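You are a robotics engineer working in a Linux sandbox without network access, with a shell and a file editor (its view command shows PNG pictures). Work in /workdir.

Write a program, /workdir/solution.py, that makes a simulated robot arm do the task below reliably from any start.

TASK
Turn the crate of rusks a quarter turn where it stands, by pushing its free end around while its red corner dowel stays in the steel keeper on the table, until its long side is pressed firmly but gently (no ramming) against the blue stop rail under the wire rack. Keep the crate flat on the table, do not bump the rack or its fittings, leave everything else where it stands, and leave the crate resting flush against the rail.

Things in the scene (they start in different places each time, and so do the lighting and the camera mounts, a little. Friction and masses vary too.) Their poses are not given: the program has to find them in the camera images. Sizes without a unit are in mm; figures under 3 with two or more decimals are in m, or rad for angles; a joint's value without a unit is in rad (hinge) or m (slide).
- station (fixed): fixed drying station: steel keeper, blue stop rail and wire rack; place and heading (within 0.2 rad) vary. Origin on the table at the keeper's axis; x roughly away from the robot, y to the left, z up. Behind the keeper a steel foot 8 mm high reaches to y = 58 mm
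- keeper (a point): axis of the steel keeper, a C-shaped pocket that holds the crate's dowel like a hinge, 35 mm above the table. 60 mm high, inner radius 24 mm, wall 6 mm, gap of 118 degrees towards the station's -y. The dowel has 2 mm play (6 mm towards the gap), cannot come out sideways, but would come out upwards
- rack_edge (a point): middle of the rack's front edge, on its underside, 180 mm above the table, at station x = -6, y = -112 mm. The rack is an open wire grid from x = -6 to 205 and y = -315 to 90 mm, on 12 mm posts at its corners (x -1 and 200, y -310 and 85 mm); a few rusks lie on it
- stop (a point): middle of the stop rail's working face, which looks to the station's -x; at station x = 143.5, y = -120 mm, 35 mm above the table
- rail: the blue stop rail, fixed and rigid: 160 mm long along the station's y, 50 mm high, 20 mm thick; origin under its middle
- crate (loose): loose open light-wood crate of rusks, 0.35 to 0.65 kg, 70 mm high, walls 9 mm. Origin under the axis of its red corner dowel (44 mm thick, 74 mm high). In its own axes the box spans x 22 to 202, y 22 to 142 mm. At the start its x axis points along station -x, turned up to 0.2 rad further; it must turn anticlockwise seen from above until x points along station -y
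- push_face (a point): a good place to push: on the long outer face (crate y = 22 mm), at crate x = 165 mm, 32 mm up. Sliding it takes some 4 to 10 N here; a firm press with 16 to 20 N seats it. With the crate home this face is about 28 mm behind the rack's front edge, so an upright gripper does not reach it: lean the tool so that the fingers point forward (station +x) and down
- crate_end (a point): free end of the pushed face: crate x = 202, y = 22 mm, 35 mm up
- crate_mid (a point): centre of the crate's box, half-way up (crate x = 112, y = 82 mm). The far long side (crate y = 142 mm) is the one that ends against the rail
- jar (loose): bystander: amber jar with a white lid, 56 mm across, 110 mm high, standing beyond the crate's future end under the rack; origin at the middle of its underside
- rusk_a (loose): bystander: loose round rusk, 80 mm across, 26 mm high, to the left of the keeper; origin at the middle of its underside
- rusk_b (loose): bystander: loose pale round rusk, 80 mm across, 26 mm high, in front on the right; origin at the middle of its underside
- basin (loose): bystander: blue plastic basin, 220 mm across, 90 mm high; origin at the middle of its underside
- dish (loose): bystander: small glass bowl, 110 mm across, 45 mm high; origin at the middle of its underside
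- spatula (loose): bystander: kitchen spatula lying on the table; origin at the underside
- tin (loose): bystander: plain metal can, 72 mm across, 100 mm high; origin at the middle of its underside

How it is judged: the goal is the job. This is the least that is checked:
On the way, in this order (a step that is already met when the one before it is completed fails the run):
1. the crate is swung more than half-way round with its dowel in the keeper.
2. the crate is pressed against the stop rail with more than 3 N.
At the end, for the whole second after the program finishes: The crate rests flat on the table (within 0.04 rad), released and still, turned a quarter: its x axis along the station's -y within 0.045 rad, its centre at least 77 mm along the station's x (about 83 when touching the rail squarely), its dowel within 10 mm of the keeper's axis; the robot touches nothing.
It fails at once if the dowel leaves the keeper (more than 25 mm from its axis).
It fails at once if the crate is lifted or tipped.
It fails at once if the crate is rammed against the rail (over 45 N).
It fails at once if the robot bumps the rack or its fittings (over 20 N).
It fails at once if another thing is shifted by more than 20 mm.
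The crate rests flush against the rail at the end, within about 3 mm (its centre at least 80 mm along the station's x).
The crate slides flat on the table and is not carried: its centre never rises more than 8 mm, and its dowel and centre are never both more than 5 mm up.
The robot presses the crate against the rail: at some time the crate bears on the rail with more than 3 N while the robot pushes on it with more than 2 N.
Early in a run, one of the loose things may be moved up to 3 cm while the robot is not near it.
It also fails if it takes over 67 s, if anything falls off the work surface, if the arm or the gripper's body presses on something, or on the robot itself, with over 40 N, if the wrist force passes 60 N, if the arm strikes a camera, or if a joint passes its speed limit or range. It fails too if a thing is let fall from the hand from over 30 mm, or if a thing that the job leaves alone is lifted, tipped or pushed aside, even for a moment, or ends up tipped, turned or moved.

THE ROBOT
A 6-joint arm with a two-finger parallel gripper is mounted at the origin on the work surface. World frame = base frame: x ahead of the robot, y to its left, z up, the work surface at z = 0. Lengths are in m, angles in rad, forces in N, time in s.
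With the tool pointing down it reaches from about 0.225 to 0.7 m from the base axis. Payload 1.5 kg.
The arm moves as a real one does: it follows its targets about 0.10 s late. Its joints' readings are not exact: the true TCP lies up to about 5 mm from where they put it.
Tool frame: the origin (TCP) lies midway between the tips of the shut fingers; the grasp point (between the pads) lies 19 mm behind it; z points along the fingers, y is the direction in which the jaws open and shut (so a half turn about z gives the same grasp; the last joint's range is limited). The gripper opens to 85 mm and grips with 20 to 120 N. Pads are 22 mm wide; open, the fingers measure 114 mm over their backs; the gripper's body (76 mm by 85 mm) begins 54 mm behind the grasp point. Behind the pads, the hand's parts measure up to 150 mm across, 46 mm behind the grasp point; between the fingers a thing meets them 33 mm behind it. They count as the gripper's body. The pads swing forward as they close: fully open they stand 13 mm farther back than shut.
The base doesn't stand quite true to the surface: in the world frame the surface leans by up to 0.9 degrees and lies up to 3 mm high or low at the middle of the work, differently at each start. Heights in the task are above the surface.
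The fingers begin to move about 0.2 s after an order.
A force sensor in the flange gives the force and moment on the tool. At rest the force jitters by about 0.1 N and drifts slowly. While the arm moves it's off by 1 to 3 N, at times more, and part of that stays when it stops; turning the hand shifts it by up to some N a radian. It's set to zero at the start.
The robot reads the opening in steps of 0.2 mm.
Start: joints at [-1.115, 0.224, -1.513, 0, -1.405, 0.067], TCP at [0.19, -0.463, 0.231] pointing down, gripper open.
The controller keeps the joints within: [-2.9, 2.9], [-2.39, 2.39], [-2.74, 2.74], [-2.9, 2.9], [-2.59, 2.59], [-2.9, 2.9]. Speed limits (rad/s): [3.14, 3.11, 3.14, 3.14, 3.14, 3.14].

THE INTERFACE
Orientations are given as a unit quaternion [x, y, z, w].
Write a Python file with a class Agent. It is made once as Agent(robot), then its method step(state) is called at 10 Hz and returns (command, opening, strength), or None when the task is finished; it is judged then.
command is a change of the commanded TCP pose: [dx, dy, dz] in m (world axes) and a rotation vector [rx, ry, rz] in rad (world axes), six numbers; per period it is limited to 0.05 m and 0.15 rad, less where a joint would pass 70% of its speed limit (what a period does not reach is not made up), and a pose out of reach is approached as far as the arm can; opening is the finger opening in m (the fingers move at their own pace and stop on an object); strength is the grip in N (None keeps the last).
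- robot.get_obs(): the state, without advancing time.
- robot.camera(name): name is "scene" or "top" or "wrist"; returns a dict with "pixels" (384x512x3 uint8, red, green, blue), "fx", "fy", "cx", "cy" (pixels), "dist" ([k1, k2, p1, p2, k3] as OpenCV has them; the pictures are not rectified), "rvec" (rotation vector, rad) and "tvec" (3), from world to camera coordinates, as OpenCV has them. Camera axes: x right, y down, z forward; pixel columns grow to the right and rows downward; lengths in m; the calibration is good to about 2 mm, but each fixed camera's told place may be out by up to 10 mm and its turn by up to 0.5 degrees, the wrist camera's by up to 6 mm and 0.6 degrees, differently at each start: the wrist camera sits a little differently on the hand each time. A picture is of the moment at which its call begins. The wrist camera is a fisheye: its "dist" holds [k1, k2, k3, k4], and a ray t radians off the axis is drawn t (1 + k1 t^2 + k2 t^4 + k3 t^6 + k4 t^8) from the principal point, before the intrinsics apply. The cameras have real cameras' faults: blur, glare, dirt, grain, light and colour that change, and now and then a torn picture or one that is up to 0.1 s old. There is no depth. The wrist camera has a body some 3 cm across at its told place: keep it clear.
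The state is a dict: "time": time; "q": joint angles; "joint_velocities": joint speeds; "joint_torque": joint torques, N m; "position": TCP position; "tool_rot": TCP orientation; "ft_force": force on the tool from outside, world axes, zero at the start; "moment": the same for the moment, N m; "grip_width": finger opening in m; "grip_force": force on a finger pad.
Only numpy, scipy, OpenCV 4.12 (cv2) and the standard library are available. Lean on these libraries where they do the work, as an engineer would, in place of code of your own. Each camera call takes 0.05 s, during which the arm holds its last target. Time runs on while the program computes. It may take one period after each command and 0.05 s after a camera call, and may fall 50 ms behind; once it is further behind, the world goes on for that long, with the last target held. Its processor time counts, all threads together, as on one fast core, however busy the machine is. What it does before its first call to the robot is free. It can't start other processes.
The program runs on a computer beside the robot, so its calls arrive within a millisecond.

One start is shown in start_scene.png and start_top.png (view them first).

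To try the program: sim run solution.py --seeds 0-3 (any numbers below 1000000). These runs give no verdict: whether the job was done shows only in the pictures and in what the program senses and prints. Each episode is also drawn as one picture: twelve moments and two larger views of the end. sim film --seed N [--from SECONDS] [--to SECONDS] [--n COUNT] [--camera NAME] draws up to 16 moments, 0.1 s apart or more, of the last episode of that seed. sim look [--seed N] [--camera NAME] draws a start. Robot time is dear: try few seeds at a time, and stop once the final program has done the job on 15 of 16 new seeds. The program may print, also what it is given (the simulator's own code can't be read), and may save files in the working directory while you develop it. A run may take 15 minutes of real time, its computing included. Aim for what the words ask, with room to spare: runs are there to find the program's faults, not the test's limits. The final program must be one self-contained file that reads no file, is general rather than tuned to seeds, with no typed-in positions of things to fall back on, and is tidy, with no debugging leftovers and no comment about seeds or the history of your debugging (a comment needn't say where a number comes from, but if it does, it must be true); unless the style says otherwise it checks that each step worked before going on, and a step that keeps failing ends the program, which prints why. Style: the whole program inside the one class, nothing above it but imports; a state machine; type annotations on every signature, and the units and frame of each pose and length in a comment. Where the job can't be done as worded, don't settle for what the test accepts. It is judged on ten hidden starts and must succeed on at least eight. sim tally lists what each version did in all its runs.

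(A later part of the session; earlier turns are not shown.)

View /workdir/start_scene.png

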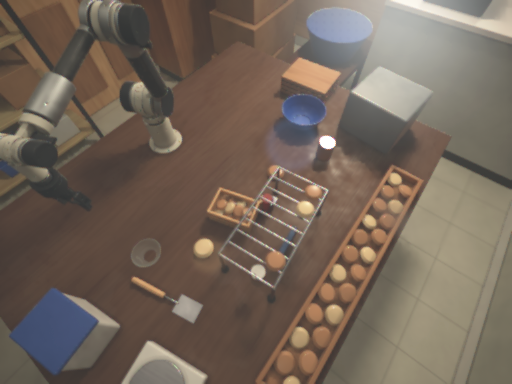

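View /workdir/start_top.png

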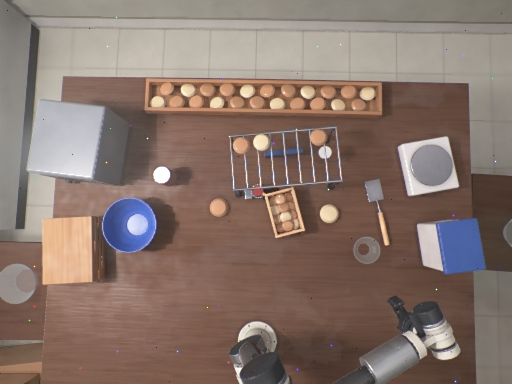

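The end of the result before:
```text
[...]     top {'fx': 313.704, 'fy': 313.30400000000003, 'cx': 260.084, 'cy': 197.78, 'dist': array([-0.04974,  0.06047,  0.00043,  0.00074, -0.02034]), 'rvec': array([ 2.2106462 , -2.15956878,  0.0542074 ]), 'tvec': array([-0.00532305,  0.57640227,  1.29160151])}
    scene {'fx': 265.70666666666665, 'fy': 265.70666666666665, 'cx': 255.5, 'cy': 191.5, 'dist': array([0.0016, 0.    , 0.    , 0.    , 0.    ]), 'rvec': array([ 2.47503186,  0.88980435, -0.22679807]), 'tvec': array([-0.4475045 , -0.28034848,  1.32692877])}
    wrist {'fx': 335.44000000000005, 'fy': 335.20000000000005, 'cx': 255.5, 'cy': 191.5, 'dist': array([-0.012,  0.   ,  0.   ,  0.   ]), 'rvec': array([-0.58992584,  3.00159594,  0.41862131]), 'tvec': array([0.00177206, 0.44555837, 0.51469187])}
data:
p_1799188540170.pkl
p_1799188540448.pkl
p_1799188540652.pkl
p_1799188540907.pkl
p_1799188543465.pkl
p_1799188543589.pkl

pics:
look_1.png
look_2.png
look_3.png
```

```bash
cd /workdir; cat > dev/v1.py <<'E'
import numpy as np, pickle, glob, cv2
from scipy.spatial.transform import Rotation as R
T=[];S=[]
for f in sorted(glob.glob('data/p_*')):
    d=pickle.load(open(f,'rb'))
    t=np.median([c['pixels'] for c in d['top']],0).astype(np.uint8); s=np.median([c['pixels'] for c in d['scene']],0).astype(np.uint8)
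    T.append(cv2.resize(t[115:265,190:360,::-1],None,fx=3.6,fy=3.6,interpolation=cv2.INTER_CUBIC))
    S.append(cv2.resize(s[145:305,180:350,::-1],None,fx=3.6,fy=3.6,interpolation=cv2.INTER_CUBIC))
cv2.imwrite('pics/t.png',np.vstack([np.hstack(T[:3]),np.hstack(T[3:])]))
cv2.imwrite('pics/s.png',np.vstack([np.hstack(S[:3]),np.hstack(S[3:])]))
st=d['st'];Rt=R.from_quat(st['tool_rot']).as_matrix();print(Rt)
for n in ['top','scene','wrist']:
    c=d[n][0];Rc=R.from_rotvec(c['rvec']).as_matrix();p=-Rc.T@c['tvec'];print(n,p)
print(Rt.T@(p-st['position']),Rt.T@Rc.T)
E
python3 dev/v1.py
```

View /workdir/pics/t.png

View /workdir/pics/s.png

```text
[[ 3.79102344e-01 -9.25354638e-01 -4.54601361e-04]
 [-9.25353948e-01 -3.79102616e-01  1.13021603e-03]
 [-1.21819121e-03 -7.80038127e-06 -9.99999258e-01]]
top [ 0.50275794 -0.00723266  1.30682024]
scene [ 0.9213432  -0.44217473  1.00320782]
wrist [ 0.21746277 -0.52627973  0.37305562]
[ 0.06952901 -0.00173774 -0.1424157 ] [[-6.00036326e-04 -9.62131926e-01 -2.72583559e-01]
 [ 9.99999523e-01 -7.87317074e-04  5.77682871e-04]
 [-7.70416823e-04 -2.72583082e-01  9.62131940e-01]]
```

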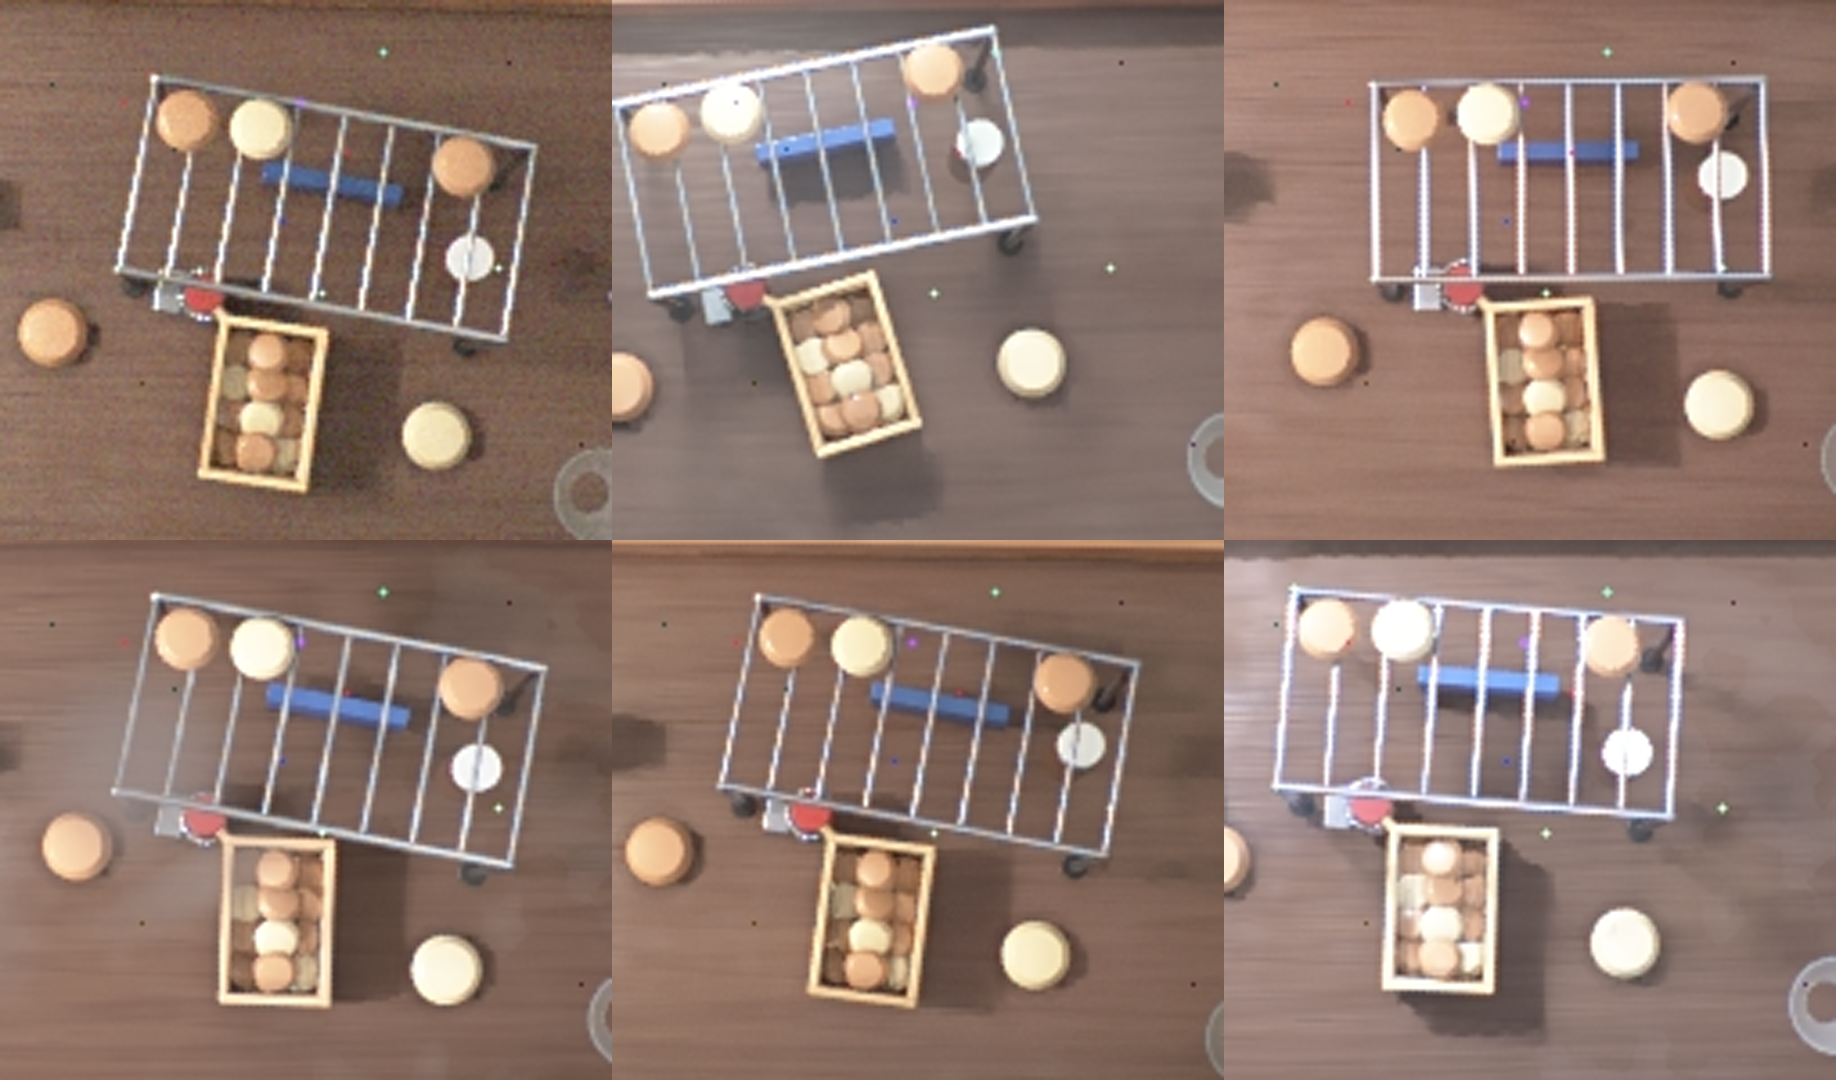

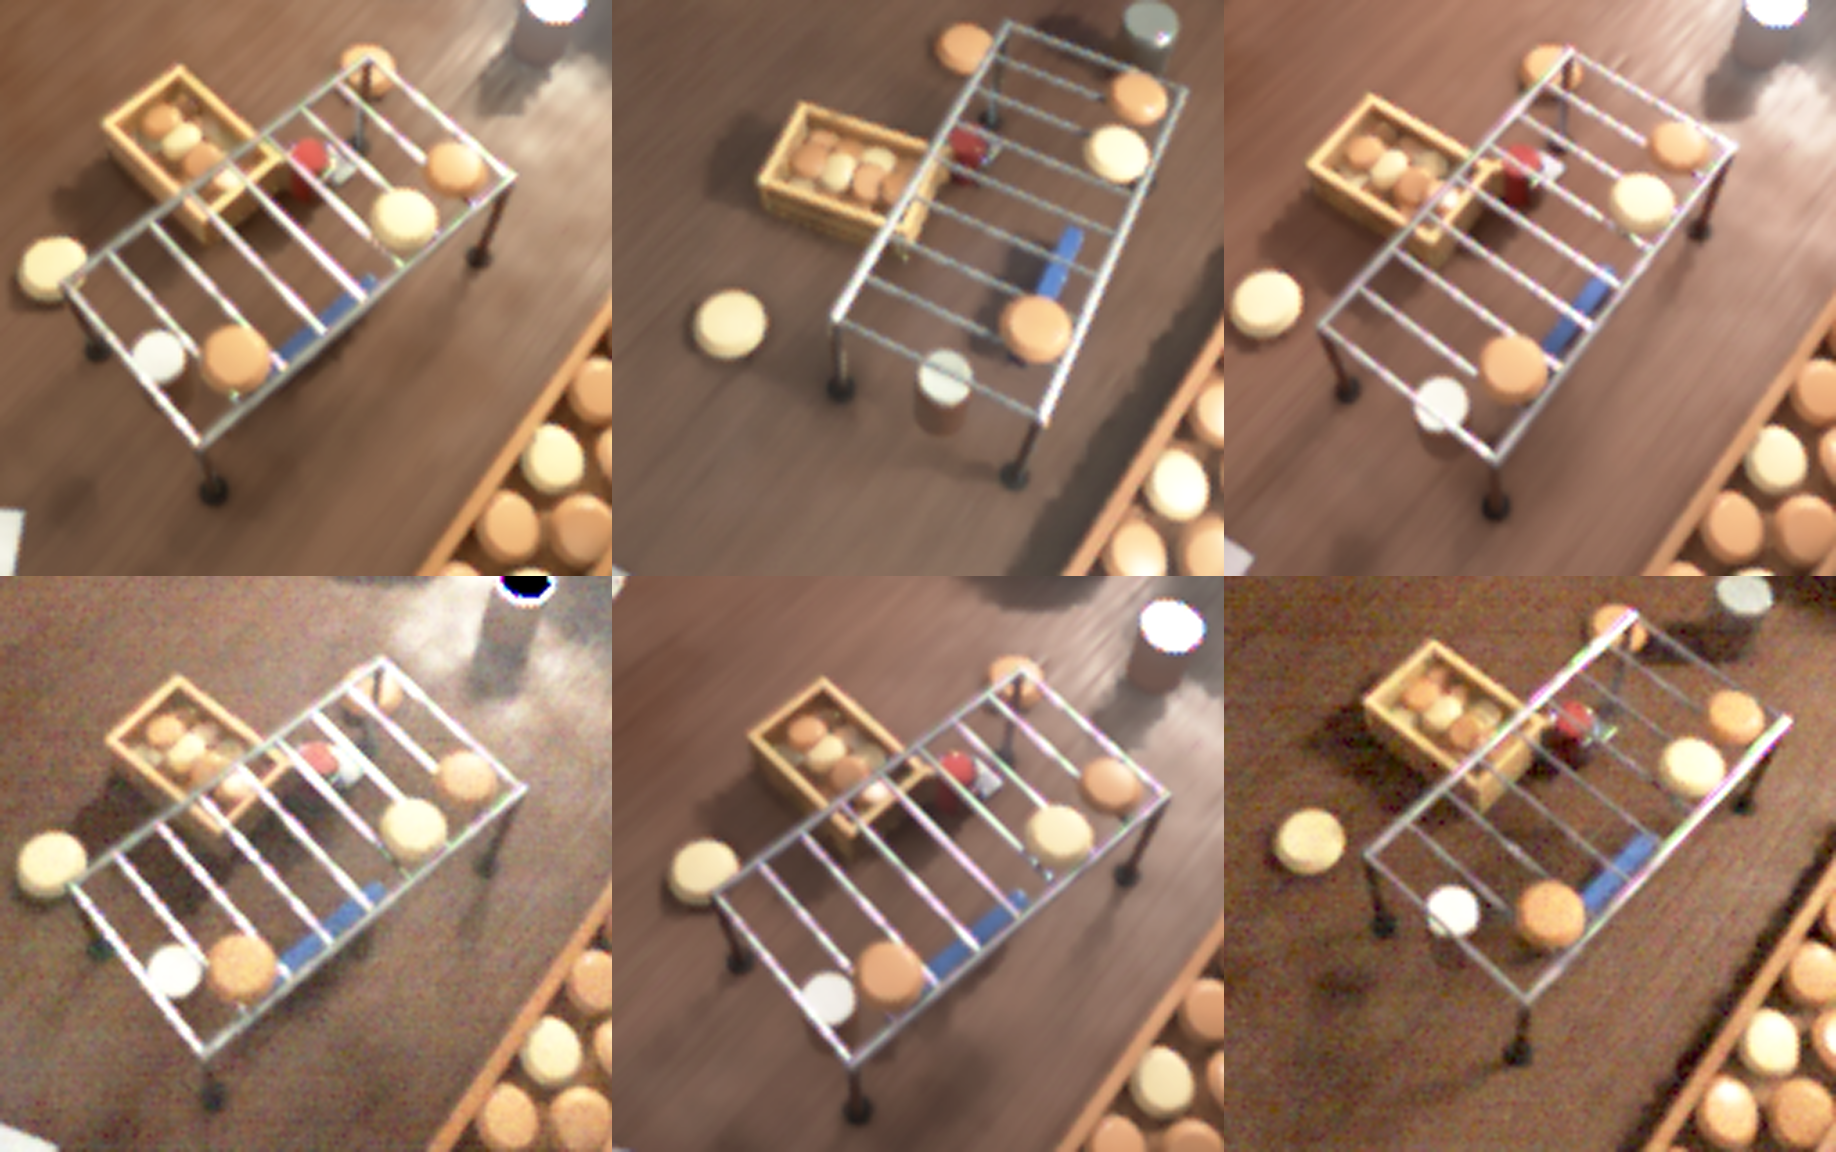

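```bash
cd /workdir; cat > dev/probe2.py <<'E'
import numpy as np, pickle
class Agent:
    def __init__(s, robot): s.r=robot; s.L=[]
    def step(s, st):
        s.L.append(st); n=len(s.L)
        if n<12: c=[0.008,0.012,0.008,0,0,0.06]
        elif n<24: c=[0.008,0.0,-0.008,0.02,-0.06,0.0]
        elif n<30: c=[0]*6
        else:
            pickle.dump((s.L,[s.r.camera(k) for k in ['top','scene','wrist']]),open('/workdir/data/kin.pkl','wb')); return None
        return np.array(c),0.0,40
E
sim run dev/probe2.py --seeds 1
cat > dev/kin.py <<'E'
import numpy as np,pickle,itertools,cv2
from scipy.spatial.transform import Rotation as R
L,C=pickle.load(open('data/kin.pkl','rb'))
cv2.imwrite('pics/k.png',np.hstack([c['pixels'][:,:,::-1] for c in C]))
def fr(q,s):
    M=np.eye(3);o=[]
    for a,qq,ss in zip('zyyzyz',q,s): M=M@R.from_euler(a,qq*ss).as_matrix();o.append(M)
    return o
res=[]
for s in itertools.product([1,-1],repeat=6):
    D=R.from_matrix([fr(l['q'],s)[-1].T@R.from_quat(l['tool_rot']).as_matrix() for l in L])
    res.append(((D*D[0].inv()).magnitude().max(),s,D[0].as_rotvec()))
res.sort(key=lambda r:r[0]);print(res[:3]);s=res[0][1]
A=[];b=[]
for l in L:
    o=fr(l['q'],s);A.append(np.c_[o[0][:,2],o[0][:,0],o[1][:,2],o[1][:,0],o[2][:,2],o[2][:,0],o[4][:,2],o[0][:,1],o[3][:,1]]);b.append(l['position'])
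x=np.linalg.lstsq(np.vstack(A),np.hstack(b));print(x[0].round(4),x[1])
for l in L: print(l['time'],l['q'].round(2),l['position'].round(4),l['ft_force'].round(2),l['grip_width'],l['grip_force'])
E
python3 dev/kin.py
cat > dev/fit.py <<'E'
import numpy as np, pickle, glob, cv2, time
from scipy.optimize import minimize
from scipy.ndimage import map_coordinates
def proj(c,P):
    return cv2.projectPoints(P.reshape(-1,3),c['rvec'],c['tvec'],np.array([[c['fx'],0,c['cx']],[0,c['fy'],c['cy']],[0,0,1]]),c['dist'])[0].reshape(P.shape[:-1]+(2,))
def place(P,p):
    c,s=np.cos(p[2]),np.sin(p[2]);return P@np.array([[c,s,0],[-s,c,0],[0,0,1]])+[p[0],p[1],0]
def rect(x0,x1,y0,y1,z):
    C=np.array([[x0,y0,z],[x1,y0,z],[x1,y1,z],[x0,y1,z]])
    return np.vstack([np.linspace(a,b,int(np.linalg.norm(a-b)/.004)) for a,b in zip(C,np.roll(C,1,0))])
def ridge(im):
    g=cv2.GaussianBlur(cv2.cvtColor(im,cv2.COLOR_RGB2GRAY),(0,0),.6)
    t=cv2.morphologyEx(g,cv2.MORPH_TOPHAT,cv2.getStructuringElement(cv2.MORPH_ELLIPSE,(7,7)))
    t=t/(cv2.dilate(t,np.ones((5,5)))+20)
    return cv2.GaussianBlur(t,(0,0),.7)-cv2.GaussianBlur(t,(0,0),3)
if __name__=='__main__':
  rows=[]
  for f in sorted(glob.glob('data/p_*')):
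    d=pickle.load(open(f,'rb'))
    for n in ['top','scene']:
        c=d[n][0];im=np.median([c['pixels'] for c in d[n]],0).astype(np.float32);r=ridge(im)
        M=rect(-.001,.2,-.31,.085,.185)
        X,Y=np.meshgrid(np.arange(.15,.95,.004),np.arange(-.6,.5,.004),indexing='ij')
        uv=proj(c,np.dstack([X,Y,X*0+.185])).astype(np.float32);o=cv2.remap(r,uv,None,cv2.INTER_LINEAR)
        best=(-1,)
        for a in np.arange(-.3,.3,.015):
            P=place(M,[0,0,a])[:,:2];lo=P.min(0);I=np.rint((P-lo)/.004).astype(int);T=np.zeros(I.max(0)+1,np.float32);np.add.at(T,tuple(I.T),1/len(I))
            _,v,_,l=cv2.minMaxLoc(cv2.matchTemplate(o,T,cv2.TM_CCORR))
            if v>best[0]:best=(v,[.15+l[1]*.004-lo[0],-.6+l[0]*.004-lo[1],a])
        sc=lambda M,p:map_coordinates(r,proj(c,place(M,p)).T[::-1],order=1).mean()
        def ref(M,p):
            s=minimize(lambda p:-sc(M,p),p,method='Nelder-Mead',options=dict(initial_simplex=np.vstack([p,p+np.diag([.003,.003,.015])]),xatol=2e-4));return s.x,-s.fun
        p,v=ref(M,np.array(best[1]))
        K=rect(.0265,.1975,.0265,.1375,.07)
        cand=[p+[dx,dy,np.pi+a] for a in np.arange(-.3,1.7,.03) for dx in(-.005,0,.005) for dy in (-.005,0,.005)]
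        k,w=ref(K,max(cand,key=lambda q:sc(K,q)))
        print(n,p.round(4),round(v,3),(k-p-[0,0,np.pi]).round(4),round(w,3))
        if n=='top':
            X,Y=np.meshgrid(np.arange(-.03,.23,.001),np.arange(-.34,.115,.001),indexing='ij')
            rows.append(cv2.remap(r,proj(c,place(np.dstack([X,Y,X*0+.185]),p)).astype(np.float32),None,cv2.INTER_LINEAR))
  from scipy.signal import find_peaks
  m=np.mean(rows,0);print(find_peaks(m[50:130].mean(0),height=.08)[0]-340,find_peaks(m.mean(1),height=.08)[0]-30)
E
python3 dev/fit.py
```

View /workdir/pics/k.png

```text
seed 1: ran (4.35 s)
  peaks (forces smoothed over 0.04 s; joint_speed as a share of its limit): {'wrist_N': 1.44, 'joint_speed': 0.24}
seed 1 drawn, picture: /workdir/pics/film_7_1.png
1 run
[(np.float64(3.959966009184947e-16), (1, 1, -1, 1, -1, 1), array([-8.48496151e-17,  2.82535624e-18,  3.14159265e+00])), (np.float64(0.4424130031837834), (1, -1, -1, 1, -1, 1), array([-0.6974124 ,  0.04653435, -3.06280687])), (np.float64(0.4782972065783599), (1, 1, 1, -1, 1, 1), array([-0.69362068,  0.04627011,  3.06370431]))]
[ 0.2616 -0.      0.3573 -0.      0.4255  0.      0.3084  0.0126 -0.0459] [9.31188627e-31]
0.0 [-1.12  0.22 -1.51  0.   -1.4   0.07] [ 0.1894 -0.4624  0.2307] [0. 0. 0.] 0.0854 0.0
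0.1 [-1.11  0.22 -1.51  0.   -1.4   0.06] [ 0.1905 -0.462   0.2314] [-0.37 -1.   -0.61] 0.0854 0.0
0.2 [-1.09  0.2  -1.52  0.   -1.42  0.03] [ 0.1971 -0.4527  0.2381] [ 0.37 -0.2   0.16] 0.0854 0.0
0.3 [-1.07  0.18 -1.53  0.   -1.43 -0.  ] [ 0.2055 -0.4405  0.2471] [0.21 0.65 0.35] 0.07314999999999999 0.0
0.4 [-1.04  0.15 -1.54  0.   -1.45 -0.03] [ 0.2138 -0.4284  0.2555] [0.69 0.26 1.3 ] 0.058975 0.0
0.5 [-1.01  0.13 -1.54  0.   -1.46 -0.07] [ 0.2219 -0.4164  0.2635] [0.2  1.7  0.71] 0.043925 0.0
0.6 [-0.98  0.11 -1.55  0.   -1.48 -0.1 ] [ 0.23   -0.4044  0.2715] [ 0.95  1.23 -0.51] 0.028175 0.0
0.7 [-0.95  0.09 -1.55  0.   -1.5  -0.13] [ 0.238  -0.3923  0.2796] [ 0.97  0.54 -1.81] 0.01225 0.0
0.8 [-0.92  0.07 -1.55  0.   -1.52 -0.16] [ 0.246  -0.3802  0.2876] [ 0.55  0.3  -0.09] 0.000175 0.0
0.9 [-0.89  0.06 -1.55  0.   -1.53 -0.19] [ 0.2538 -0.3678  0.295 ] [1.03 1.82 0.16] 0.0 0.0
1.0 [-0.86  0.04 -1.55  0.   -1.55 -0.22] [ 0.2612 -0.355   0.3017] [0.9  0.75 1.17] 0.0 0.0
1.1 [-0.83  0.03 -1.55  0.   -1.57 -0.25] [ 0.2683 -0.3421  0.308 ] [ 0.06  1.62 -0.82] 0.0 0.0
1.2 [-0.81  0.02 -1.55  0.01 -1.58 -0.27] [ 0.2763 -0.3322  0.314 ] [ 1.46  2.91 -0.23] 0.0 0.0
1.3 [-0.82  0.01 -1.55  0.06 -1.56 -0.3 ] [ 0.2871 -0.3293  0.3129] [0.94 2.36 2.78] 0.0 0.0
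1.4 [-0.85  0.01 -1.57  0.12 -1.52 -0.34] [ 0.295  -0.3288  0.3047] [1.6  2.08 0.28] 0.0 0.0
1.5 [-0.87  0.   -1.59  0.18 -1.48 -0.37] [ 0.3027 -0.3286  0.2962] [0.61 1.88 0.4 ] 0.0 0.0
1.6 [-0.9   0.   -1.62  0.24 -1.44 -0.41] [ 0.3107 -0.3286  0.2884] [-0.08  3.16 -0.23] 0.0 0.0
1.7 [-0.93  0.   -1.64  0.3  -1.41 -0.45] [ 0.3187 -0.3285  0.2815] [-0.49  1.22  0.55] 0.0 0.0
1.8 [-0.96  0.   -1.66  0.37 -1.38 -0.5 ] [ 0.3268 -0.3283  0.2755] [-0.92  2.77  2.22] 0.0 0.0
1.9 [-0.99  0.01 -1.68  0.44 -1.35 -0.56] [ 0.3349 -0.3283  0.268 ] [0.56 1.85 2.2 ] 0.0 0.0
2.0 [-1.01  0.02 -1.71  0.51 -1.32 -0.61] [ 0.343  -0.3282  0.2599] [-0.22  1.9   1.16] 0.0 0.0
2.1 [-1.04  0.04 -1.73  0.58 -1.3  -0.67] [ 0.3511 -0.3282  0.2519] [-0.54  1.93  1.25] 0.0 0.0
2.2 [-1.07  0.06 -1.75  0.65 -1.28 -0.73] [ 0.3592 -0.3281  0.244 ] [0.27 2.14 0.3 ] 0.0 0.0
2.3 [-1.09  0.08 -1.76  0.73 -1.26 -0.8 ] [ 0.3673 -0.3281  0.2361] [-0.09  1.98  1.77] 0.0 0.0
2.4 [-1.11  0.11 -1.78  0.79 -1.25 -0.85] [ 0.3731 -0.3281  0.2282] [-0.51  0.98  1.16] 0.0 0.0
2.5 [-1.11  0.11 -1.78  0.8  -1.25 -0.87] [ 0.3741 -0.3288  0.2258] [-1.27  1.72  1.01] 0.0 0.0
2.6 [-1.11  0.11 -1.78  0.8  -1.25 -0.87] [ 0.3745 -0.3297  0.2262] [-1.31  1.84  1.03] 0.0 0.0
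2.7 [-1.12  0.11 -1.78  0.8  -1.25 -0.87] [ 0.3744 -0.3302  0.2256] [-1.29  1.57  1.6 ] 0.0 0.0
2.8 [-1.12  0.11 -1.78  0.8  -1.25 -0.87] [ 0.3739 -0.3302  0.2244] [-1.3  1.9  1.3] 0.0 0.0
2.9 [-1.12  0.12 -1.79  0.8  -1.24 -0.87] [ 0.3737 -0.3304  0.2238] [-1.43  1.75  1.19] 0.0 0.0
top [ 0.608   0.0386 -0.1712] 0.261 [-0.0019  0.0017  0.042 ] 0.372
scene [ 0.5923  0.045  -0.1562] 0.213 [0.0026 0.0025 0.0392] 0.314
top [0.6056 0.1368 0.1767] 0.313 [-0.0026 -0.0012  0.0997] 0.331
scene [0.6179 0.1204 0.1785] 0.251 [-0.0019 -0.0006  0.0991] 0.281
top [0.5887 0.0243 0.0343] 0.272 [-0.0003  0.0006  0.0556] 0.364
scene [0.5866 0.0308 0.0377] 0.234 [ 0.0048 -0.0018  0.0605] 0.3
top [ 0.6255  0.0354 -0.1999] 0.279 [-0.0011  0.0023  0.1498] 0.352
scene [ 0.6086  0.0371 -0.1895] 0.183 [-0.0015  0.0053  0.1509] 0.264
top [ 0.6298  0.0727 -0.1741] 0.255 [-0.0001 -0.0007  0.058 ] 0.361
scene [ 0.6222  0.0708 -0.1651] 0.194 [-0.0036 -0.0006  0.0539] 0.289
top [ 0.6257  0.1045 -0.0984] 0.29 [-0.0006 -0.0001  0.0427] 0.354
scene [ 0.6246  0.0984 -0.0806] 0.258 [0.0001 0.0005 0.0355] 0.284
[-310 -260 -212 -162 -113  -63  -14   35   85] [ -1 200]
```

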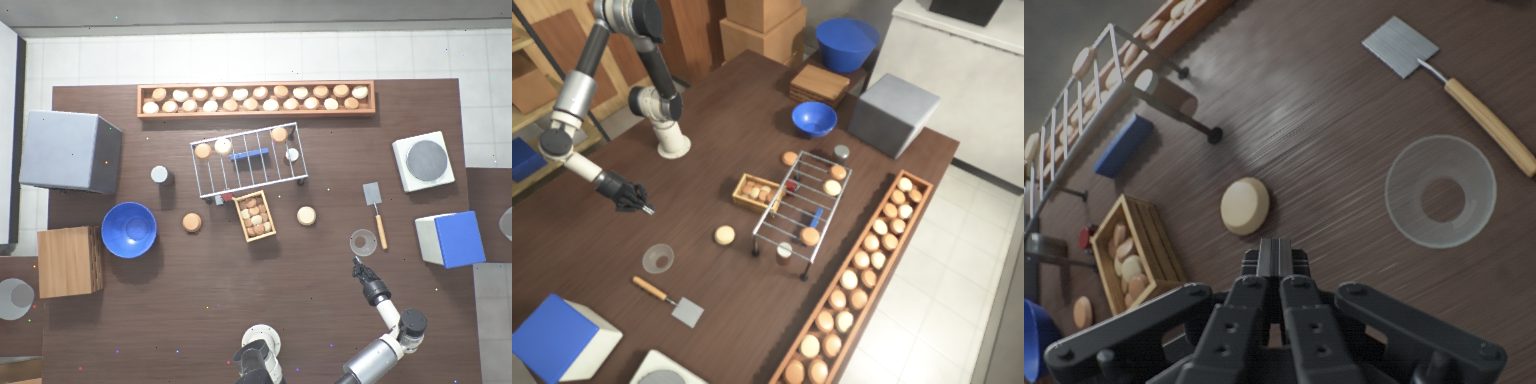

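```bash
cd /workdir; cat > solution.py <<'E'
from collections import Counter, deque
from typing import Any, Callable, Optional

import cv2
import numpy as np
from scipy.ndimage import map_coordinates
from scipy.optimize import minimize
from scipy.spatial.transform import Rotation, Slerp


class Agent:
    """Swings the crate about its dowel with shut, leaning fingers and seats it on the rail.

    Units: m, rad, N and s, unless a comment says otherwise.
    Frames (z is up in all three):
      world    the robot's base frame.
      station  origin under the keeper's axis, x towards the rail.
      crate    origin under the dowel's axis, x along the pushed face, y into the crate.
    Poses:
      planar pose  [x m, y m, heading rad] of one frame in another.
      tool pose    (TCP position in m, Rotation), world frame.
      stance       [turn rad, x m, y m, z m]: the TCP in the frame of a crate that is hinged
                   on the keeper and turned anticlockwise by `turn` from the station's -x.

    States: survey -> travel -> aim -> swing -> unload -> check_swing -> press -> check_home
    -> withdraw -> finished. Each runs once the motion queued before it has ended, checks
    its outcome and returns the next state.
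    """

    # Rack wires' centre lines: m, station frame.
    RACK_X = (-0.001, 0.200)
    RACK_Y = (-0.310, 0.085)
    RACK_Z = 0.185
    RACK_WIRES = 9
    # Centre line of the crate's rim, and the middle of its box: m, crate frame.
    RIM_X = (0.0265, 0.1975)
    RIM_Y = (0.0265, 0.1375)
    RIM_Z = 0.070
    CRATE_MID = (0.112, 0.082, 0.035)
    HOME_TURN = np.pi / 2  # rad, turn of the seated crate
    HOME_MID_X = 0.083  # m, station frame: middle of the seated crate

    # Vision.
    CAMERA_WEIGHTS = {"top": 0.6, "scene": 0.4}
    FRAMES = 3  # pictures in each median
    SEARCH_X = (0.20, 1.00)  # m, world frame: area searched for the rack
    SEARCH_Y = (-0.60, 0.60)  # m, world frame
    CELL = 0.004  # m, spacing of the search grid and of model points
    MAX_HEADING = 0.27  # rad, world frame: station headings searched
    MIN_RACK_SCORE = 0.11  # mean ridge strength along the model's lines
    MIN_CRATE_SCORE = 0.12
    AGREEMENT = (0.04, 0.04, 0.06)  # m, m, rad: most the cameras' station poses may differ
    DOWEL_TOLERANCE = 0.012  # m, seen dowel from the keeper's axis
    TURN_TOLERANCE = 0.035  # rad, seen turn from the expected one
    GAP_TOLERANCE = 0.005  # m, station x: seen gap between the crate and the rail

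    # Stances: m, crate frame.
    LEAN = 0.73  # rad from upright; keeps the hand off the crate's rim and the rack's edge
    START_X = 0.170  # the swing starts near the free end, for leverage
    PRESS_X = 0.145  # and slides inwards, so that the press bears well within the rail
    TOUCH_Y = 0.015  # fingertips just on the pushed face
    UNLOAD_Y = 0.003  # just off the face
    CLEAR_Y = -0.022  # off the face whatever the calibration error
    AWAY_Y = -0.060  # out from under the rack
    START_Z = 0.026
    PRESS_Z = 0.023  # the fingers sink a little as they push, so that they never lift
    HOVER_Z = 0.160
    SWING_SHORT = 0.20  # rad short of home at which the swing hands over to the press

    # Mean speeds.
    TRAVEL_SPEED = 0.18  # m/s
    TRAVEL_SPIN = 0.5  # rad/s
    NEAR_SPEED = 0.06  # m/s
    PUSH_SPEED = 0.028  # m/s
    PERIOD = 0.1  # s
    SETTLE = 5  # periods at rest after each motion

    # Forces.
    BUMP_FORCE = 12.0  # N, stops a motion that should touch nothing
    JAM_FORCE = 24.0  # N, stops the swing
    PRESS_FORCE = 18.0  # N
    PRESS_BAND = 1.5  # N either side of PRESS_FORCE
    PRESS_HOLD = 5  # periods within that band
    PRESS_GAIN = 5e-5  # m per period for each N of force error
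    PRESS_STEP = 0.0005  # m per period at most
    PRESS_OVERRUN = 0.20  # rad past the expected home at which the press is given up

    GRIP = 80.0  # N, holds the fingers shut
    MAX_TRIES = 3
    DEADLINE = 60.0  # s, leaves time to withdraw

    def __init__(self, robot: Any) -> None:
        self.robot = robot
        self.obs: dict = robot.get_obs()
        self.states: dict[str, Callable[[], str]] = {
            "survey": self.survey,
            "travel": self.travel,
            "aim": self.aim,
            "swing": self.swing,
            "unload": self.unload,
            "check_swing": self.check_swing,
            "press": self.press,
            "check_home": self.check_home,
            "withdraw": self.withdraw,
        }
        self.state = "survey"
        self.outcome: Optional[str] = None  # printed when the program ends
        self.failures: Counter = Counter()

        self.rack_model = self.grid(self.RACK_X, self.RACK_Y, self.RACK_Z, self.RACK_WIRES)
        self.rim_model = self.grid(self.RIM_X, self.RIM_Y, self.RIM_Z, 2)
        self.seen_station: dict[str, np.ndarray] = {}  # planar pose in the world, per camera
        self.station: Optional[np.ndarray] = None  # planar pose in the world, fused
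        self.crate: Optional[np.ndarray] = None  # planar pose in the station frame

        self.target = self.measured_pose()  # commanded tool pose
        self.stance: Optional[np.ndarray] = None  # commanded stance, once at the crate
        self.path: deque = deque()  # (tool pose, stance) for each coming period
        self.force_limit = np.inf  # N, for the queued motion
        self.blocked = False  # the last motion was stopped by its force limit
        self.forces: deque = deque(maxlen=3)  # N, world axes: latest raw readings
        self.force_zero = np.zeros(3)  # N, world axes
        self.held = 0  # periods for which the press has been within its band

    def step(self, state: dict) -> Optional[tuple[np.ndarray, float, float]]:
        """Run one control period."""
        self.obs = state
        self.forces.append(np.asarray(state["ft_force"]))
        if self.path and np.linalg.norm(self.force()) > self.force_limit:
            self.path.clear()
            self.blocked = True
        if state["time"] > self.DEADLINE and self.outcome is None:
            self.state = self.give_up(f"out of time at '{self.state}'")
        while not self.path:
            if self.state == "finished":
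                print(self.outcome)
                return None
            self.state = self.states[self.state]()
        (position, rotation), self.stance = self.path.popleft()
        command = np.r_[position - self.target[0], (rotation * self.target[1].inv()).as_rotvec()]
        self.target = position, rotation
        return command, 0.0, self.GRIP

    # ---------------------------------------------------------------- states

    def survey(self) -> str:
        """Find the station and the crate."""
        if not self.find_station():
            return self.retry("survey", "the rack cannot be seen")
        if not self.find_crate():
            return self.retry("survey", "the crate cannot be seen in the keeper")
        return "travel"

    def travel(self) -> str:
        """Go to a stance high above the table beside the pushed face."""
        self.fly(np.array([self.crate_turn(), self.START_X, self.CLEAR_Y, self.HOVER_Z]))
        return "aim"

    def aim(self) -> str:
        """Make sure that the crate has not moved, then lower the fingers beside it."""
        if not self.arrived():
            return self.retry("travel", "the hand cannot get above the crate")
        if not self.find_crate():
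            return self.retry("aim", "the crate cannot be seen before the descent")
        if abs(self.crate_turn() - self.stance[0]) > self.TURN_TOLERANCE:
            return self.retry("travel", "the crate keeps moving")
        self.zero_force()
        self.move(np.r_[self.stance[:3], self.START_Z], self.NEAR_SPEED, self.BUMP_FORCE)
        return "swing"

    def swing(self) -> str:
        """Push the crate round its dowel to a little short of the rail."""
        if not self.arrived():
            self.move(np.r_[self.stance[:3], self.HOVER_Z], self.NEAR_SPEED)
            return self.retry("travel", "the fingers cannot get down beside the crate")
        self.zero_force()
        self.queue_swing()
        return "unload"

    def unload(self) -> str:
        """Back off the face, so that the crate rests and the force sensor can be zeroed."""
        turn, x, _, z = self.stance
        self.move(np.array([turn, x, self.UNLOAD_Y, z]), self.PUSH_SPEED / 2)
        return "check_swing"

    def check_swing(self) -> str:
        """Make sure that the crate came round with the fingers."""
        if not self.find_crate():
            return self.retry("check_swing", "the crate cannot be seen after the swing")
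        if self.crate_turn() < self.stance[0] - self.SWING_SHORT:
            return self.give_up("the crate did not follow the fingers")
        self.zero_force()
        if self.crate_turn() < self.HOME_TURN - 2 * self.SWING_SHORT:
            self.queue_swing()
            return self.retry("unload", "the crate jams on its way round")
        return "press"

    def press(self) -> str:
        """Creep on round under force control, hold the seating force, then let go."""
        turn, x, y, z = self.stance
        heading = self.station[2] + np.pi + turn  # rad, of the crate in the world
        error = self.PRESS_FORCE - self.force() @ [-np.sin(heading), np.cos(heading), 0.0]
        self.held = self.held + 1 if abs(error) < self.PRESS_BAND else 0
        if self.held >= self.PRESS_HOLD or turn > self.HOME_TURN + self.PRESS_OVERRUN:
            self.move(np.array([turn, x, self.UNLOAD_Y, z]), self.PUSH_SPEED / 3)
            return "check_home"
        advance = np.clip(self.PRESS_GAIN * error, -2 * self.PRESS_STEP, self.PRESS_STEP)  # m
        if y < self.TOUCH_Y:
            y += advance
        else:
            turn += advance / x
        stance = np.array([turn, x, y, z])
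        self.path.append((self.tool_pose(stance), stance))
        return "press"

    def check_home(self) -> str:
        """Make sure that the press was felt and that the crate rests square on the rail."""
        if self.held < self.PRESS_HOLD:
            return self.give_up("the rail was not felt where it was seen")
        if not self.find_crate():
            return self.retry("check_home", "the crate cannot be seen after the press")
        skew = self.HOME_TURN - self.crate_turn()  # rad
        gap = self.HOME_MID_X - self.place(np.array(self.CRATE_MID), self.crate)[0]  # m, station x
        seen = f"seen gap {1000 * gap:.1f} mm, skew {skew:.3f} rad"
        if abs(skew) > self.TURN_TOLERANCE or gap > self.GAP_TOLERANCE:
            print(f"Not seated: {seen}.")
            self.zero_force()
            return self.retry("press", "the crate does not rest flush against the rail")
        self.outcome = f"Done: the crate is seated ({seen})."
        return "withdraw"

    def withdraw(self) -> str:
        """Draw the hand back from the face, level, and only then raise it."""
        if self.stance is not None:
            turn, x, _, z = self.stance
            self.move(np.array([turn, x, self.AWAY_Y, z]), self.NEAR_SPEED)
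            self.move(np.array([turn, x, self.AWAY_Y, max(z, self.RIM_Z)]), self.NEAR_SPEED)
        return "finished"

    def retry(self, state: str, reason: str) -> str:
        """Go back to `state` after a pause, unless `reason` has come up too often."""
        self.failures[reason] += 1
        if self.failures[reason] >= self.MAX_TRIES:
            return self.give_up(reason)
        print(f"Trying again: {reason}.")
        self.rest()
        return state

    def give_up(self, reason: str) -> str:
        """Drop any queued motion and head for the end of the program."""
        self.path.clear()
        self.outcome = f"Failed: {reason}."
        return "withdraw"

    # ---------------------------------------------------------------- motion and force

    def measured_pose(self) -> tuple[np.ndarray, Rotation]:
        """The tool pose as the joints report it."""
        return np.array(self.obs["position"]), Rotation.from_quat(self.obs["tool_rot"])

    def tool_pose(self, stance: np.ndarray) -> tuple[np.ndarray, Rotation]:
        """The tool pose of a stance: fingers at the face, wrist camera on the dowel's side."""
        crate = self.station + [0.0, 0.0, np.pi + stance[0]]  # planar pose in the world
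        rotation = Rotation.from_euler("ZX", [crate[2] + np.pi, np.pi - self.LEAN])
        return self.place(stance[1:], crate), rotation

    def arrived(self) -> bool:
        """Whether the last motion ran freely and ended within 0.008 m and 0.04 rad of its goal."""
        position, rotation = self.measured_pose()
        return bool(not self.blocked
                    and np.linalg.norm(position - self.target[0]) < 0.008
                    and (rotation * self.target[1].inv()).magnitude() < 0.04)

    def ease(self, duration: float) -> np.ndarray:
        """Progress from 0 to 1, per period, of a smooth motion lasting `duration` s."""
        count = max(3, int(np.ceil(duration / self.PERIOD)))
        return (1 - np.cos(np.pi * np.arange(1, count + 1) / count)) / 2

    def fly(self, goal: np.ndarray) -> None:
        """Queue a straight motion through free air from the measured pose to stance `goal`."""
        self.target = start, start_rotation = self.measured_pose()
        end, end_rotation = self.tool_pose(goal)
        slerp = Slerp([0, 1], Rotation.concatenate([start_rotation, end_rotation]))
        duration = max(np.linalg.norm(end - start) / self.TRAVEL_SPEED,
                       (end_rotation * start_rotation.inv()).magnitude() / self.TRAVEL_SPIN)
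        for share in self.ease(duration)[:-1]:
            self.path.append(((start + share * (end - start), slerp(share)), None))
        self.path.append(((end, end_rotation), goal))
        self.rest()
        self.force_limit, self.blocked = self.BUMP_FORCE, False

    def move(self, goal: np.ndarray, speed: float, force_limit: float = np.inf) -> None:
        """Queue a motion to stance `goal` at a mean `speed` m/s, stopped by `force_limit` N."""
        start = self.path[-1][1] if self.path else self.stance
        length = np.linalg.norm((goal - start) * [start[1], 1, 1, 1])  # m
        for share in self.ease(length / speed):
            stance = start + share * (goal - start)
            self.path.append((self.tool_pose(stance), stance))
        self.rest()
        self.force_limit, self.blocked = force_limit, False

    def queue_swing(self) -> None:
        """Queue the approach to the face and the arc about the keeper."""
        turn, x, _, z = self.stance
        end = [self.HOME_TURN - self.SWING_SHORT, self.PRESS_X, self.TOUCH_Y, self.PRESS_Z]
        self.move(np.array([turn, x, self.TOUCH_Y, z]), self.PUSH_SPEED * 0.7, self.JAM_FORCE)
        self.move(np.array(end), self.PUSH_SPEED, self.JAM_FORCE)

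    def rest(self) -> None:
        """Queue a pause in which the arm catches up with its target."""
        last = self.path[-1] if self.path else (self.target, self.stance)
        self.path.extend([last] * self.SETTLE)

    def force(self) -> np.ndarray:
        """The force that the tool exerts: N, world axes."""
        return self.force_zero - self.forces[-1]

    def zero_force(self) -> None:
        """Take the latest readings as zero; the tool must be at rest and touch nothing."""
        self.force_zero = np.mean(self.forces, axis=0)

    # ---------------------------------------------------------------- vision

    def crate_turn(self) -> float:
        """The turn at which the crate was last seen: rad from the station's -x."""
        return float(self.crate[2] - np.pi)

    def find_station(self) -> bool:
        """Update the station's pose from the cameras that agree with the clearest one."""
        fits = {name: self.fit_rack(self.look(name)) for name in self.CAMERA_WEIGHTS}
        clearest = list(fits.values())[np.argmax([score for _, score in fits.values()])][0]
        self.seen_station = {
            name: pose for name, (pose, score) in fits.items()
            if score > self.MIN_RACK_SCORE and np.all(np.abs(pose - clearest) < self.AGREEMENT)}
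        if self.seen_station:
            weights = [self.CAMERA_WEIGHTS[name] for name in self.seen_station]
            self.station = np.average(list(self.seen_station.values()), axis=0, weights=weights)
        return bool(self.seen_station)

    def find_crate(self) -> bool:
        """Update the crate's pose from the first camera that shows it in the keeper.

        It is measured against the rack as the same camera sees it, which cancels most of
        that camera's calibration error.
        """
        for name, station in self.seen_station.items():
            pose, score = self.fit_crate(self.look(name), station)
            if score > self.MIN_CRATE_SCORE and np.linalg.norm(pose[:2]) < self.DOWEL_TOLERANCE:
                self.crate = pose
                return True
        return False

    def look(self, name: str) -> dict:
        """A camera's calibration, plus "ridges": a map of thin bright lines in its picture."""
        shots = [self.robot.camera(name) for _ in range(self.FRAMES)]
        picture = np.median([shot["pixels"] for shot in shots], axis=0).astype(np.float32)
        grey = cv2.GaussianBlur(cv2.cvtColor(picture, cv2.COLOR_RGB2GRAY), (0, 0), 0.6)
        disc = cv2.getStructuringElement(cv2.MORPH_ELLIPSE, (7, 7))  # sizes here are in pixels
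        lines = cv2.morphologyEx(grey, cv2.MORPH_TOPHAT, disc)
        lines /= cv2.dilate(lines, np.ones((5, 5), np.uint8)) + 20  # evens out the contrast
        ridges = cv2.GaussianBlur(lines, (0, 0), 0.7) - cv2.GaussianBlur(lines, (0, 0), 3)
        return {**shots[-1], "ridges": ridges}

    def fit_rack(self, view: dict) -> tuple[np.ndarray, float]:
        """The station's planar pose in the world by one view, and the fit's score."""
        xs, ys = np.arange(*self.SEARCH_X, self.CELL), np.arange(*self.SEARCH_Y, self.CELL)
        plane = np.dstack(np.meshgrid(xs, ys, self.RACK_Z, indexing="ij"))  # m, world frame
        pixels = self.project(view, plane).astype(np.float32)
        plan = cv2.remap(view["ridges"], pixels, None, cv2.INTER_LINEAR)
        guesses = []
        for heading in np.arange(-self.MAX_HEADING, self.MAX_HEADING, 0.015):
            points = self.place(self.rack_model, np.array([0.0, 0.0, heading]))[:, :2]
            corner = points.min(axis=0)  # m from the keeper, world axes
            cells = np.rint((points - corner) / self.CELL).astype(int)
            template = np.zeros(cells.max(axis=0) + 1, np.float32)
            template[tuple(cells.T)] = 1
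            column, row = cv2.minMaxLoc(cv2.matchTemplate(plan, template, cv2.TM_CCORR))[3]
            guesses.append([xs[row] - corner[0], ys[column] - corner[1], heading])
        return self.fit(view, self.rack_model, np.array(guesses))

    def fit_crate(self, view: dict, station: np.ndarray) -> tuple[np.ndarray, float]:
        """The crate's planar pose in the frame `station` (a planar world pose), and its score."""
        wires = np.zeros(view["ridges"].shape, np.uint8)
        for pixel in self.project(view, self.place(self.rack_model, station)):
            cv2.circle(wires, np.rint(pixel).astype(int), 1, 1, cv2.FILLED)
        view = {**view, "ridges": np.where(wires, 0, view["ridges"])}
        shifts = (-self.CELL, 0.0, self.CELL)  # m, world axes: the dowel's play
        guesses = [station + [dx, dy, np.pi + turn] for dx in shifts for dy in shifts
                   for turn in np.arange(-0.35, self.HOME_TURN + 0.1, 0.03)]
        pose, score = self.fit(view, self.rim_model, np.array(guesses))
        return Rotation.from_euler("z", -station[2]).apply(pose - station), score

    def fit(self, view: dict, model: np.ndarray, guesses: np.ndarray) -> tuple[np.ndarray, float]:
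        """Refine the best of `guesses` (planar world poses) so that `model` lies on ridges."""
        def cost(pose: np.ndarray) -> float:
            pixels = self.project(view, self.place(model, pose))
            return -float(map_coordinates(view["ridges"], pixels.T[::-1], order=1).mean())

        start = min(guesses, key=cost)
        simplex = np.vstack([start, start + np.diag([0.003, 0.003, 0.015])])  # m, m, rad
        result = minimize(cost, start, method="Nelder-Mead",
                          options={"initial_simplex": simplex, "xatol": 2e-4})
        return result.x, -result.fun

    def grid(self, xs: tuple[float, float], ys: tuple[float, float], z: float,
             bars: int) -> np.ndarray:
        """Points on two lines along y joined by `bars` even lines along x: m, model's frame."""
        lines = [([x, ys[0], z], [x, ys[1], z]) for x in xs]
        lines += [([xs[0], y, z], [xs[1], y, z]) for y in np.linspace(*ys, bars)]
        return np.vstack([np.linspace(a, b, int(np.linalg.norm(b - a) / self.CELL))
                          for a, b in np.array(lines)])

    @staticmethod
    def place(points: np.ndarray, pose: np.ndarray) -> np.ndarray:
        """Carry `points` (m) from the frame with planar `pose` into its parent frame."""
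        return Rotation.from_euler("z", pose[2]).apply(points) + [pose[0], pose[1], 0.0]

    @staticmethod
    def project(view: dict, points: np.ndarray) -> np.ndarray:
        """Pixels (column, row) of `points` (m, world frame) in a fixed camera."""
        matrix = np.array([[view["fx"], 0, view["cx"]], [0, view["fy"], view["cy"]], [0, 0, 1]])
        pixels, _ = cv2.projectPoints(points.reshape(-1, 3), view["rvec"], view["tvec"],
                                      matrix, view["dist"])
        return pixels.reshape(points.shape[:-1] + (2,))
E
cat > dev/off.py <<'E'
import sys;sys.path.insert(0,'.')
import numpy as np,pickle,glob,time,itertools,cv2
from solution import Agent
from scipy.spatial.transform import Rotation as R
from scipy.optimize import least_squares
class Rb:
    def __init__(s,d):s.d=d;s.i=0
    def get_obs(s):return s.d['st']
    def camera(s,n):s.i+=1;return s.d[n][s.i%3]
def fk(q):
    M=np.eye(3);o=[]
    for a,qq,ss in zip('zyyzyz',q,(1,1,-1,1,-1,1)): M=M@R.from_euler(a,qq*ss).as_matrix();o.append(M)
    return .2616*o[0][:,2]+.3573*o[1][:,2]+.4255*o[2][:,2]+.3084*o[4][:,2]+.0126*o[0][:,1]-.0459*o[3][:,1],R.from_matrix(M)*R.from_euler('z',np.pi)
for f in sorted(glob.glob('data/p_*')):
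    d=pickle.load(open(f,'rb'));a=Agent(Rb(d));t=time.process_time();a.find_station();t1=time.process_time();a.find_crate()
    print(a.station.round(3),a.crate.round(4),round(t1-t,2),round(time.process_time()-t1,2))
    for n in ['top','scene']:
        v=a.look(n);p,s=a.fit_rack(v);k,s2=a.fit_crate(v,p)
        def blank(P):
            w=dict(v);w['ridges']=v['ridges'].copy();h=cv2.convexHull(a.project(v,P).astype(np.int32));cv2.fillPoly(w['ridges'],[h],0);cv2.polylines(w['ridges'],[h],True,0,6);return w
        print('  ',n,'rack %.3f false %.3f crate %.3f false %.3f'%(s,a.fit_rack(blank(a.place(a.rack_model,p)))[1],s2,a.fit_crate(blank(a.place(a.place(a.rim_model,k),p)),p)[1]))
for st in itertools.product([.56,.66],[-.02,.17],[-.2,.2]):
    a=Agent(Rb(d));a.station=np.array(st);a.crate=np.array([0,0,np.pi]);a.travel();a.move(np.array([0,.17,-.022,.026]),.06);a.stance=a.path[-1][1];a.queue_swing();a.move(np.array([1.75,.145,.015,.023]),.03);a.stance=a.path[-1][1];a.withdraw()
    q=d['st']['q'];Q=[];e=0
    for (p,r),_ in list(a.path)[::3]:
        def res(q):
            P,Rr=fk(q);return np.r_[P-p,(Rr*r.inv()).as_rotvec()]
        s=least_squares(res,q);q=s.x;Q.append(q);e=max(e,s.cost)
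    Q=np.array(Q);print(st,Q.min(0).round(2),Q.max(0).round(2),(abs(np.diff(Q,axis=0)).max()/.3).round(2),e<1e-8)
print(a.tool_pose(np.array([np.pi/2-.2,.145,.015,.023]))[1].as_matrix().round(2))
E
python3 dev/off.py
```

```text
[ 0.602  0.041 -0.166] [-2.2000e-03  1.7000e-03  3.1836e+00] 0.13 0.06
   top rack 0.252 false 0.060 crate 0.372 false 0.000
   scene rack 0.233 false 0.047 crate 0.302 false 0.000
[0.611 0.13  0.177] [-2.7000e-03 -2.0000e-04  3.2408e+00] 0.11 0.05
   top rack 0.242 false 0.050 crate 0.331 false 0.000
   scene rack 0.212 false 0.043 crate 0.266 false 0.000
[0.588 0.027 0.036] [-3.0000e-04  2.0000e-04  3.1972e+00] 0.12 0.06
   top rack 0.273 false 0.061 crate 0.364 false 0.000
   scene rack 0.246 false 0.048 crate 0.288 false 0.000
[ 0.619  0.036 -0.198] [-1.6000e-03  2.1000e-03  3.2917e+00] 0.12 0.05
   top rack 0.248 false 0.058 crate 0.352 false 0.005
   scene rack 0.213 false 0.045 crate 0.257 false 0.000
[ 0.627  0.072 -0.171] [ 0.0000e+00 -8.0000e-04  3.1995e+00] 0.11 0.05
   top rack 0.240 false 0.061 crate 0.361 false 0.000
   scene rack 0.219 false 0.048 crate 0.284 false 0.001
[ 0.625  0.102 -0.091] [-5.0000e-04  5.0000e-04  3.1831e+00] 0.12 0.05
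   top rack 0.273 false 0.062 crate 0.354 false 0.009
   scene rack 0.182 false 0.049 crate 0.270 false 0.007
(0.56, -0.02, -0.2) [-1.11 -0.12 -2.43 -5.18 -1.56  0.07] [ 0.55  0.59 -1.52 -0.   -0.05  3.29] 3.09 True
(0.56, -0.02, 0.2) [-1.11 -0.21 -2.45 -5.28 -1.4   0.07] [ 0.51  0.58 -1.52 -0.   -0.05  3.12] 2.83 True
(0.56, 0.17, -0.2) [-1.11 -0.21 -2.37 -3.76 -1.79  0.07] [ 0.82  0.83 -1.34 -0.   -0.    2.18] 1.6 False
(0.56, 0.17, 0.2) [-1.11 -0.27 -2.37 -5.21 -1.52  0.07] [ 0.85  0.59 -1.52 -0.    0.01  3.52] 2.65 False
(0.66, -0.02, -0.2) [-1.11 -0.02 -2.14 -5.93 -1.6   0.07] [ 0.46  0.78 -1.45 -0.    0.01  4.38] 8.63 False
(0.66, -0.02, 0.2) [-1.11 -0.06 -2.16 -6.02 -1.4   0.07] [ 0.4   0.77 -1.39 -0.    0.01  4.46] 8.71 False
(0.66, 0.17, -0.2) [-1.11 -0.11 -2.15 -3.87 -1.87  0.07] [ 0.71  1.03 -0.99 -0.    0.01  2.29] 2.51 False
(0.66, 0.17, 0.2) [-1.11 -0.16 -2.08 -3.15 -1.51 -1.38] [ 0.72  0.75 -1.51 -0.    0.37  1.57] 8.97 False
[[ 0.    0.75  0.67]
 [ 1.   -0.   -0.  ]
 [ 0.    0.67 -0.75]]
```

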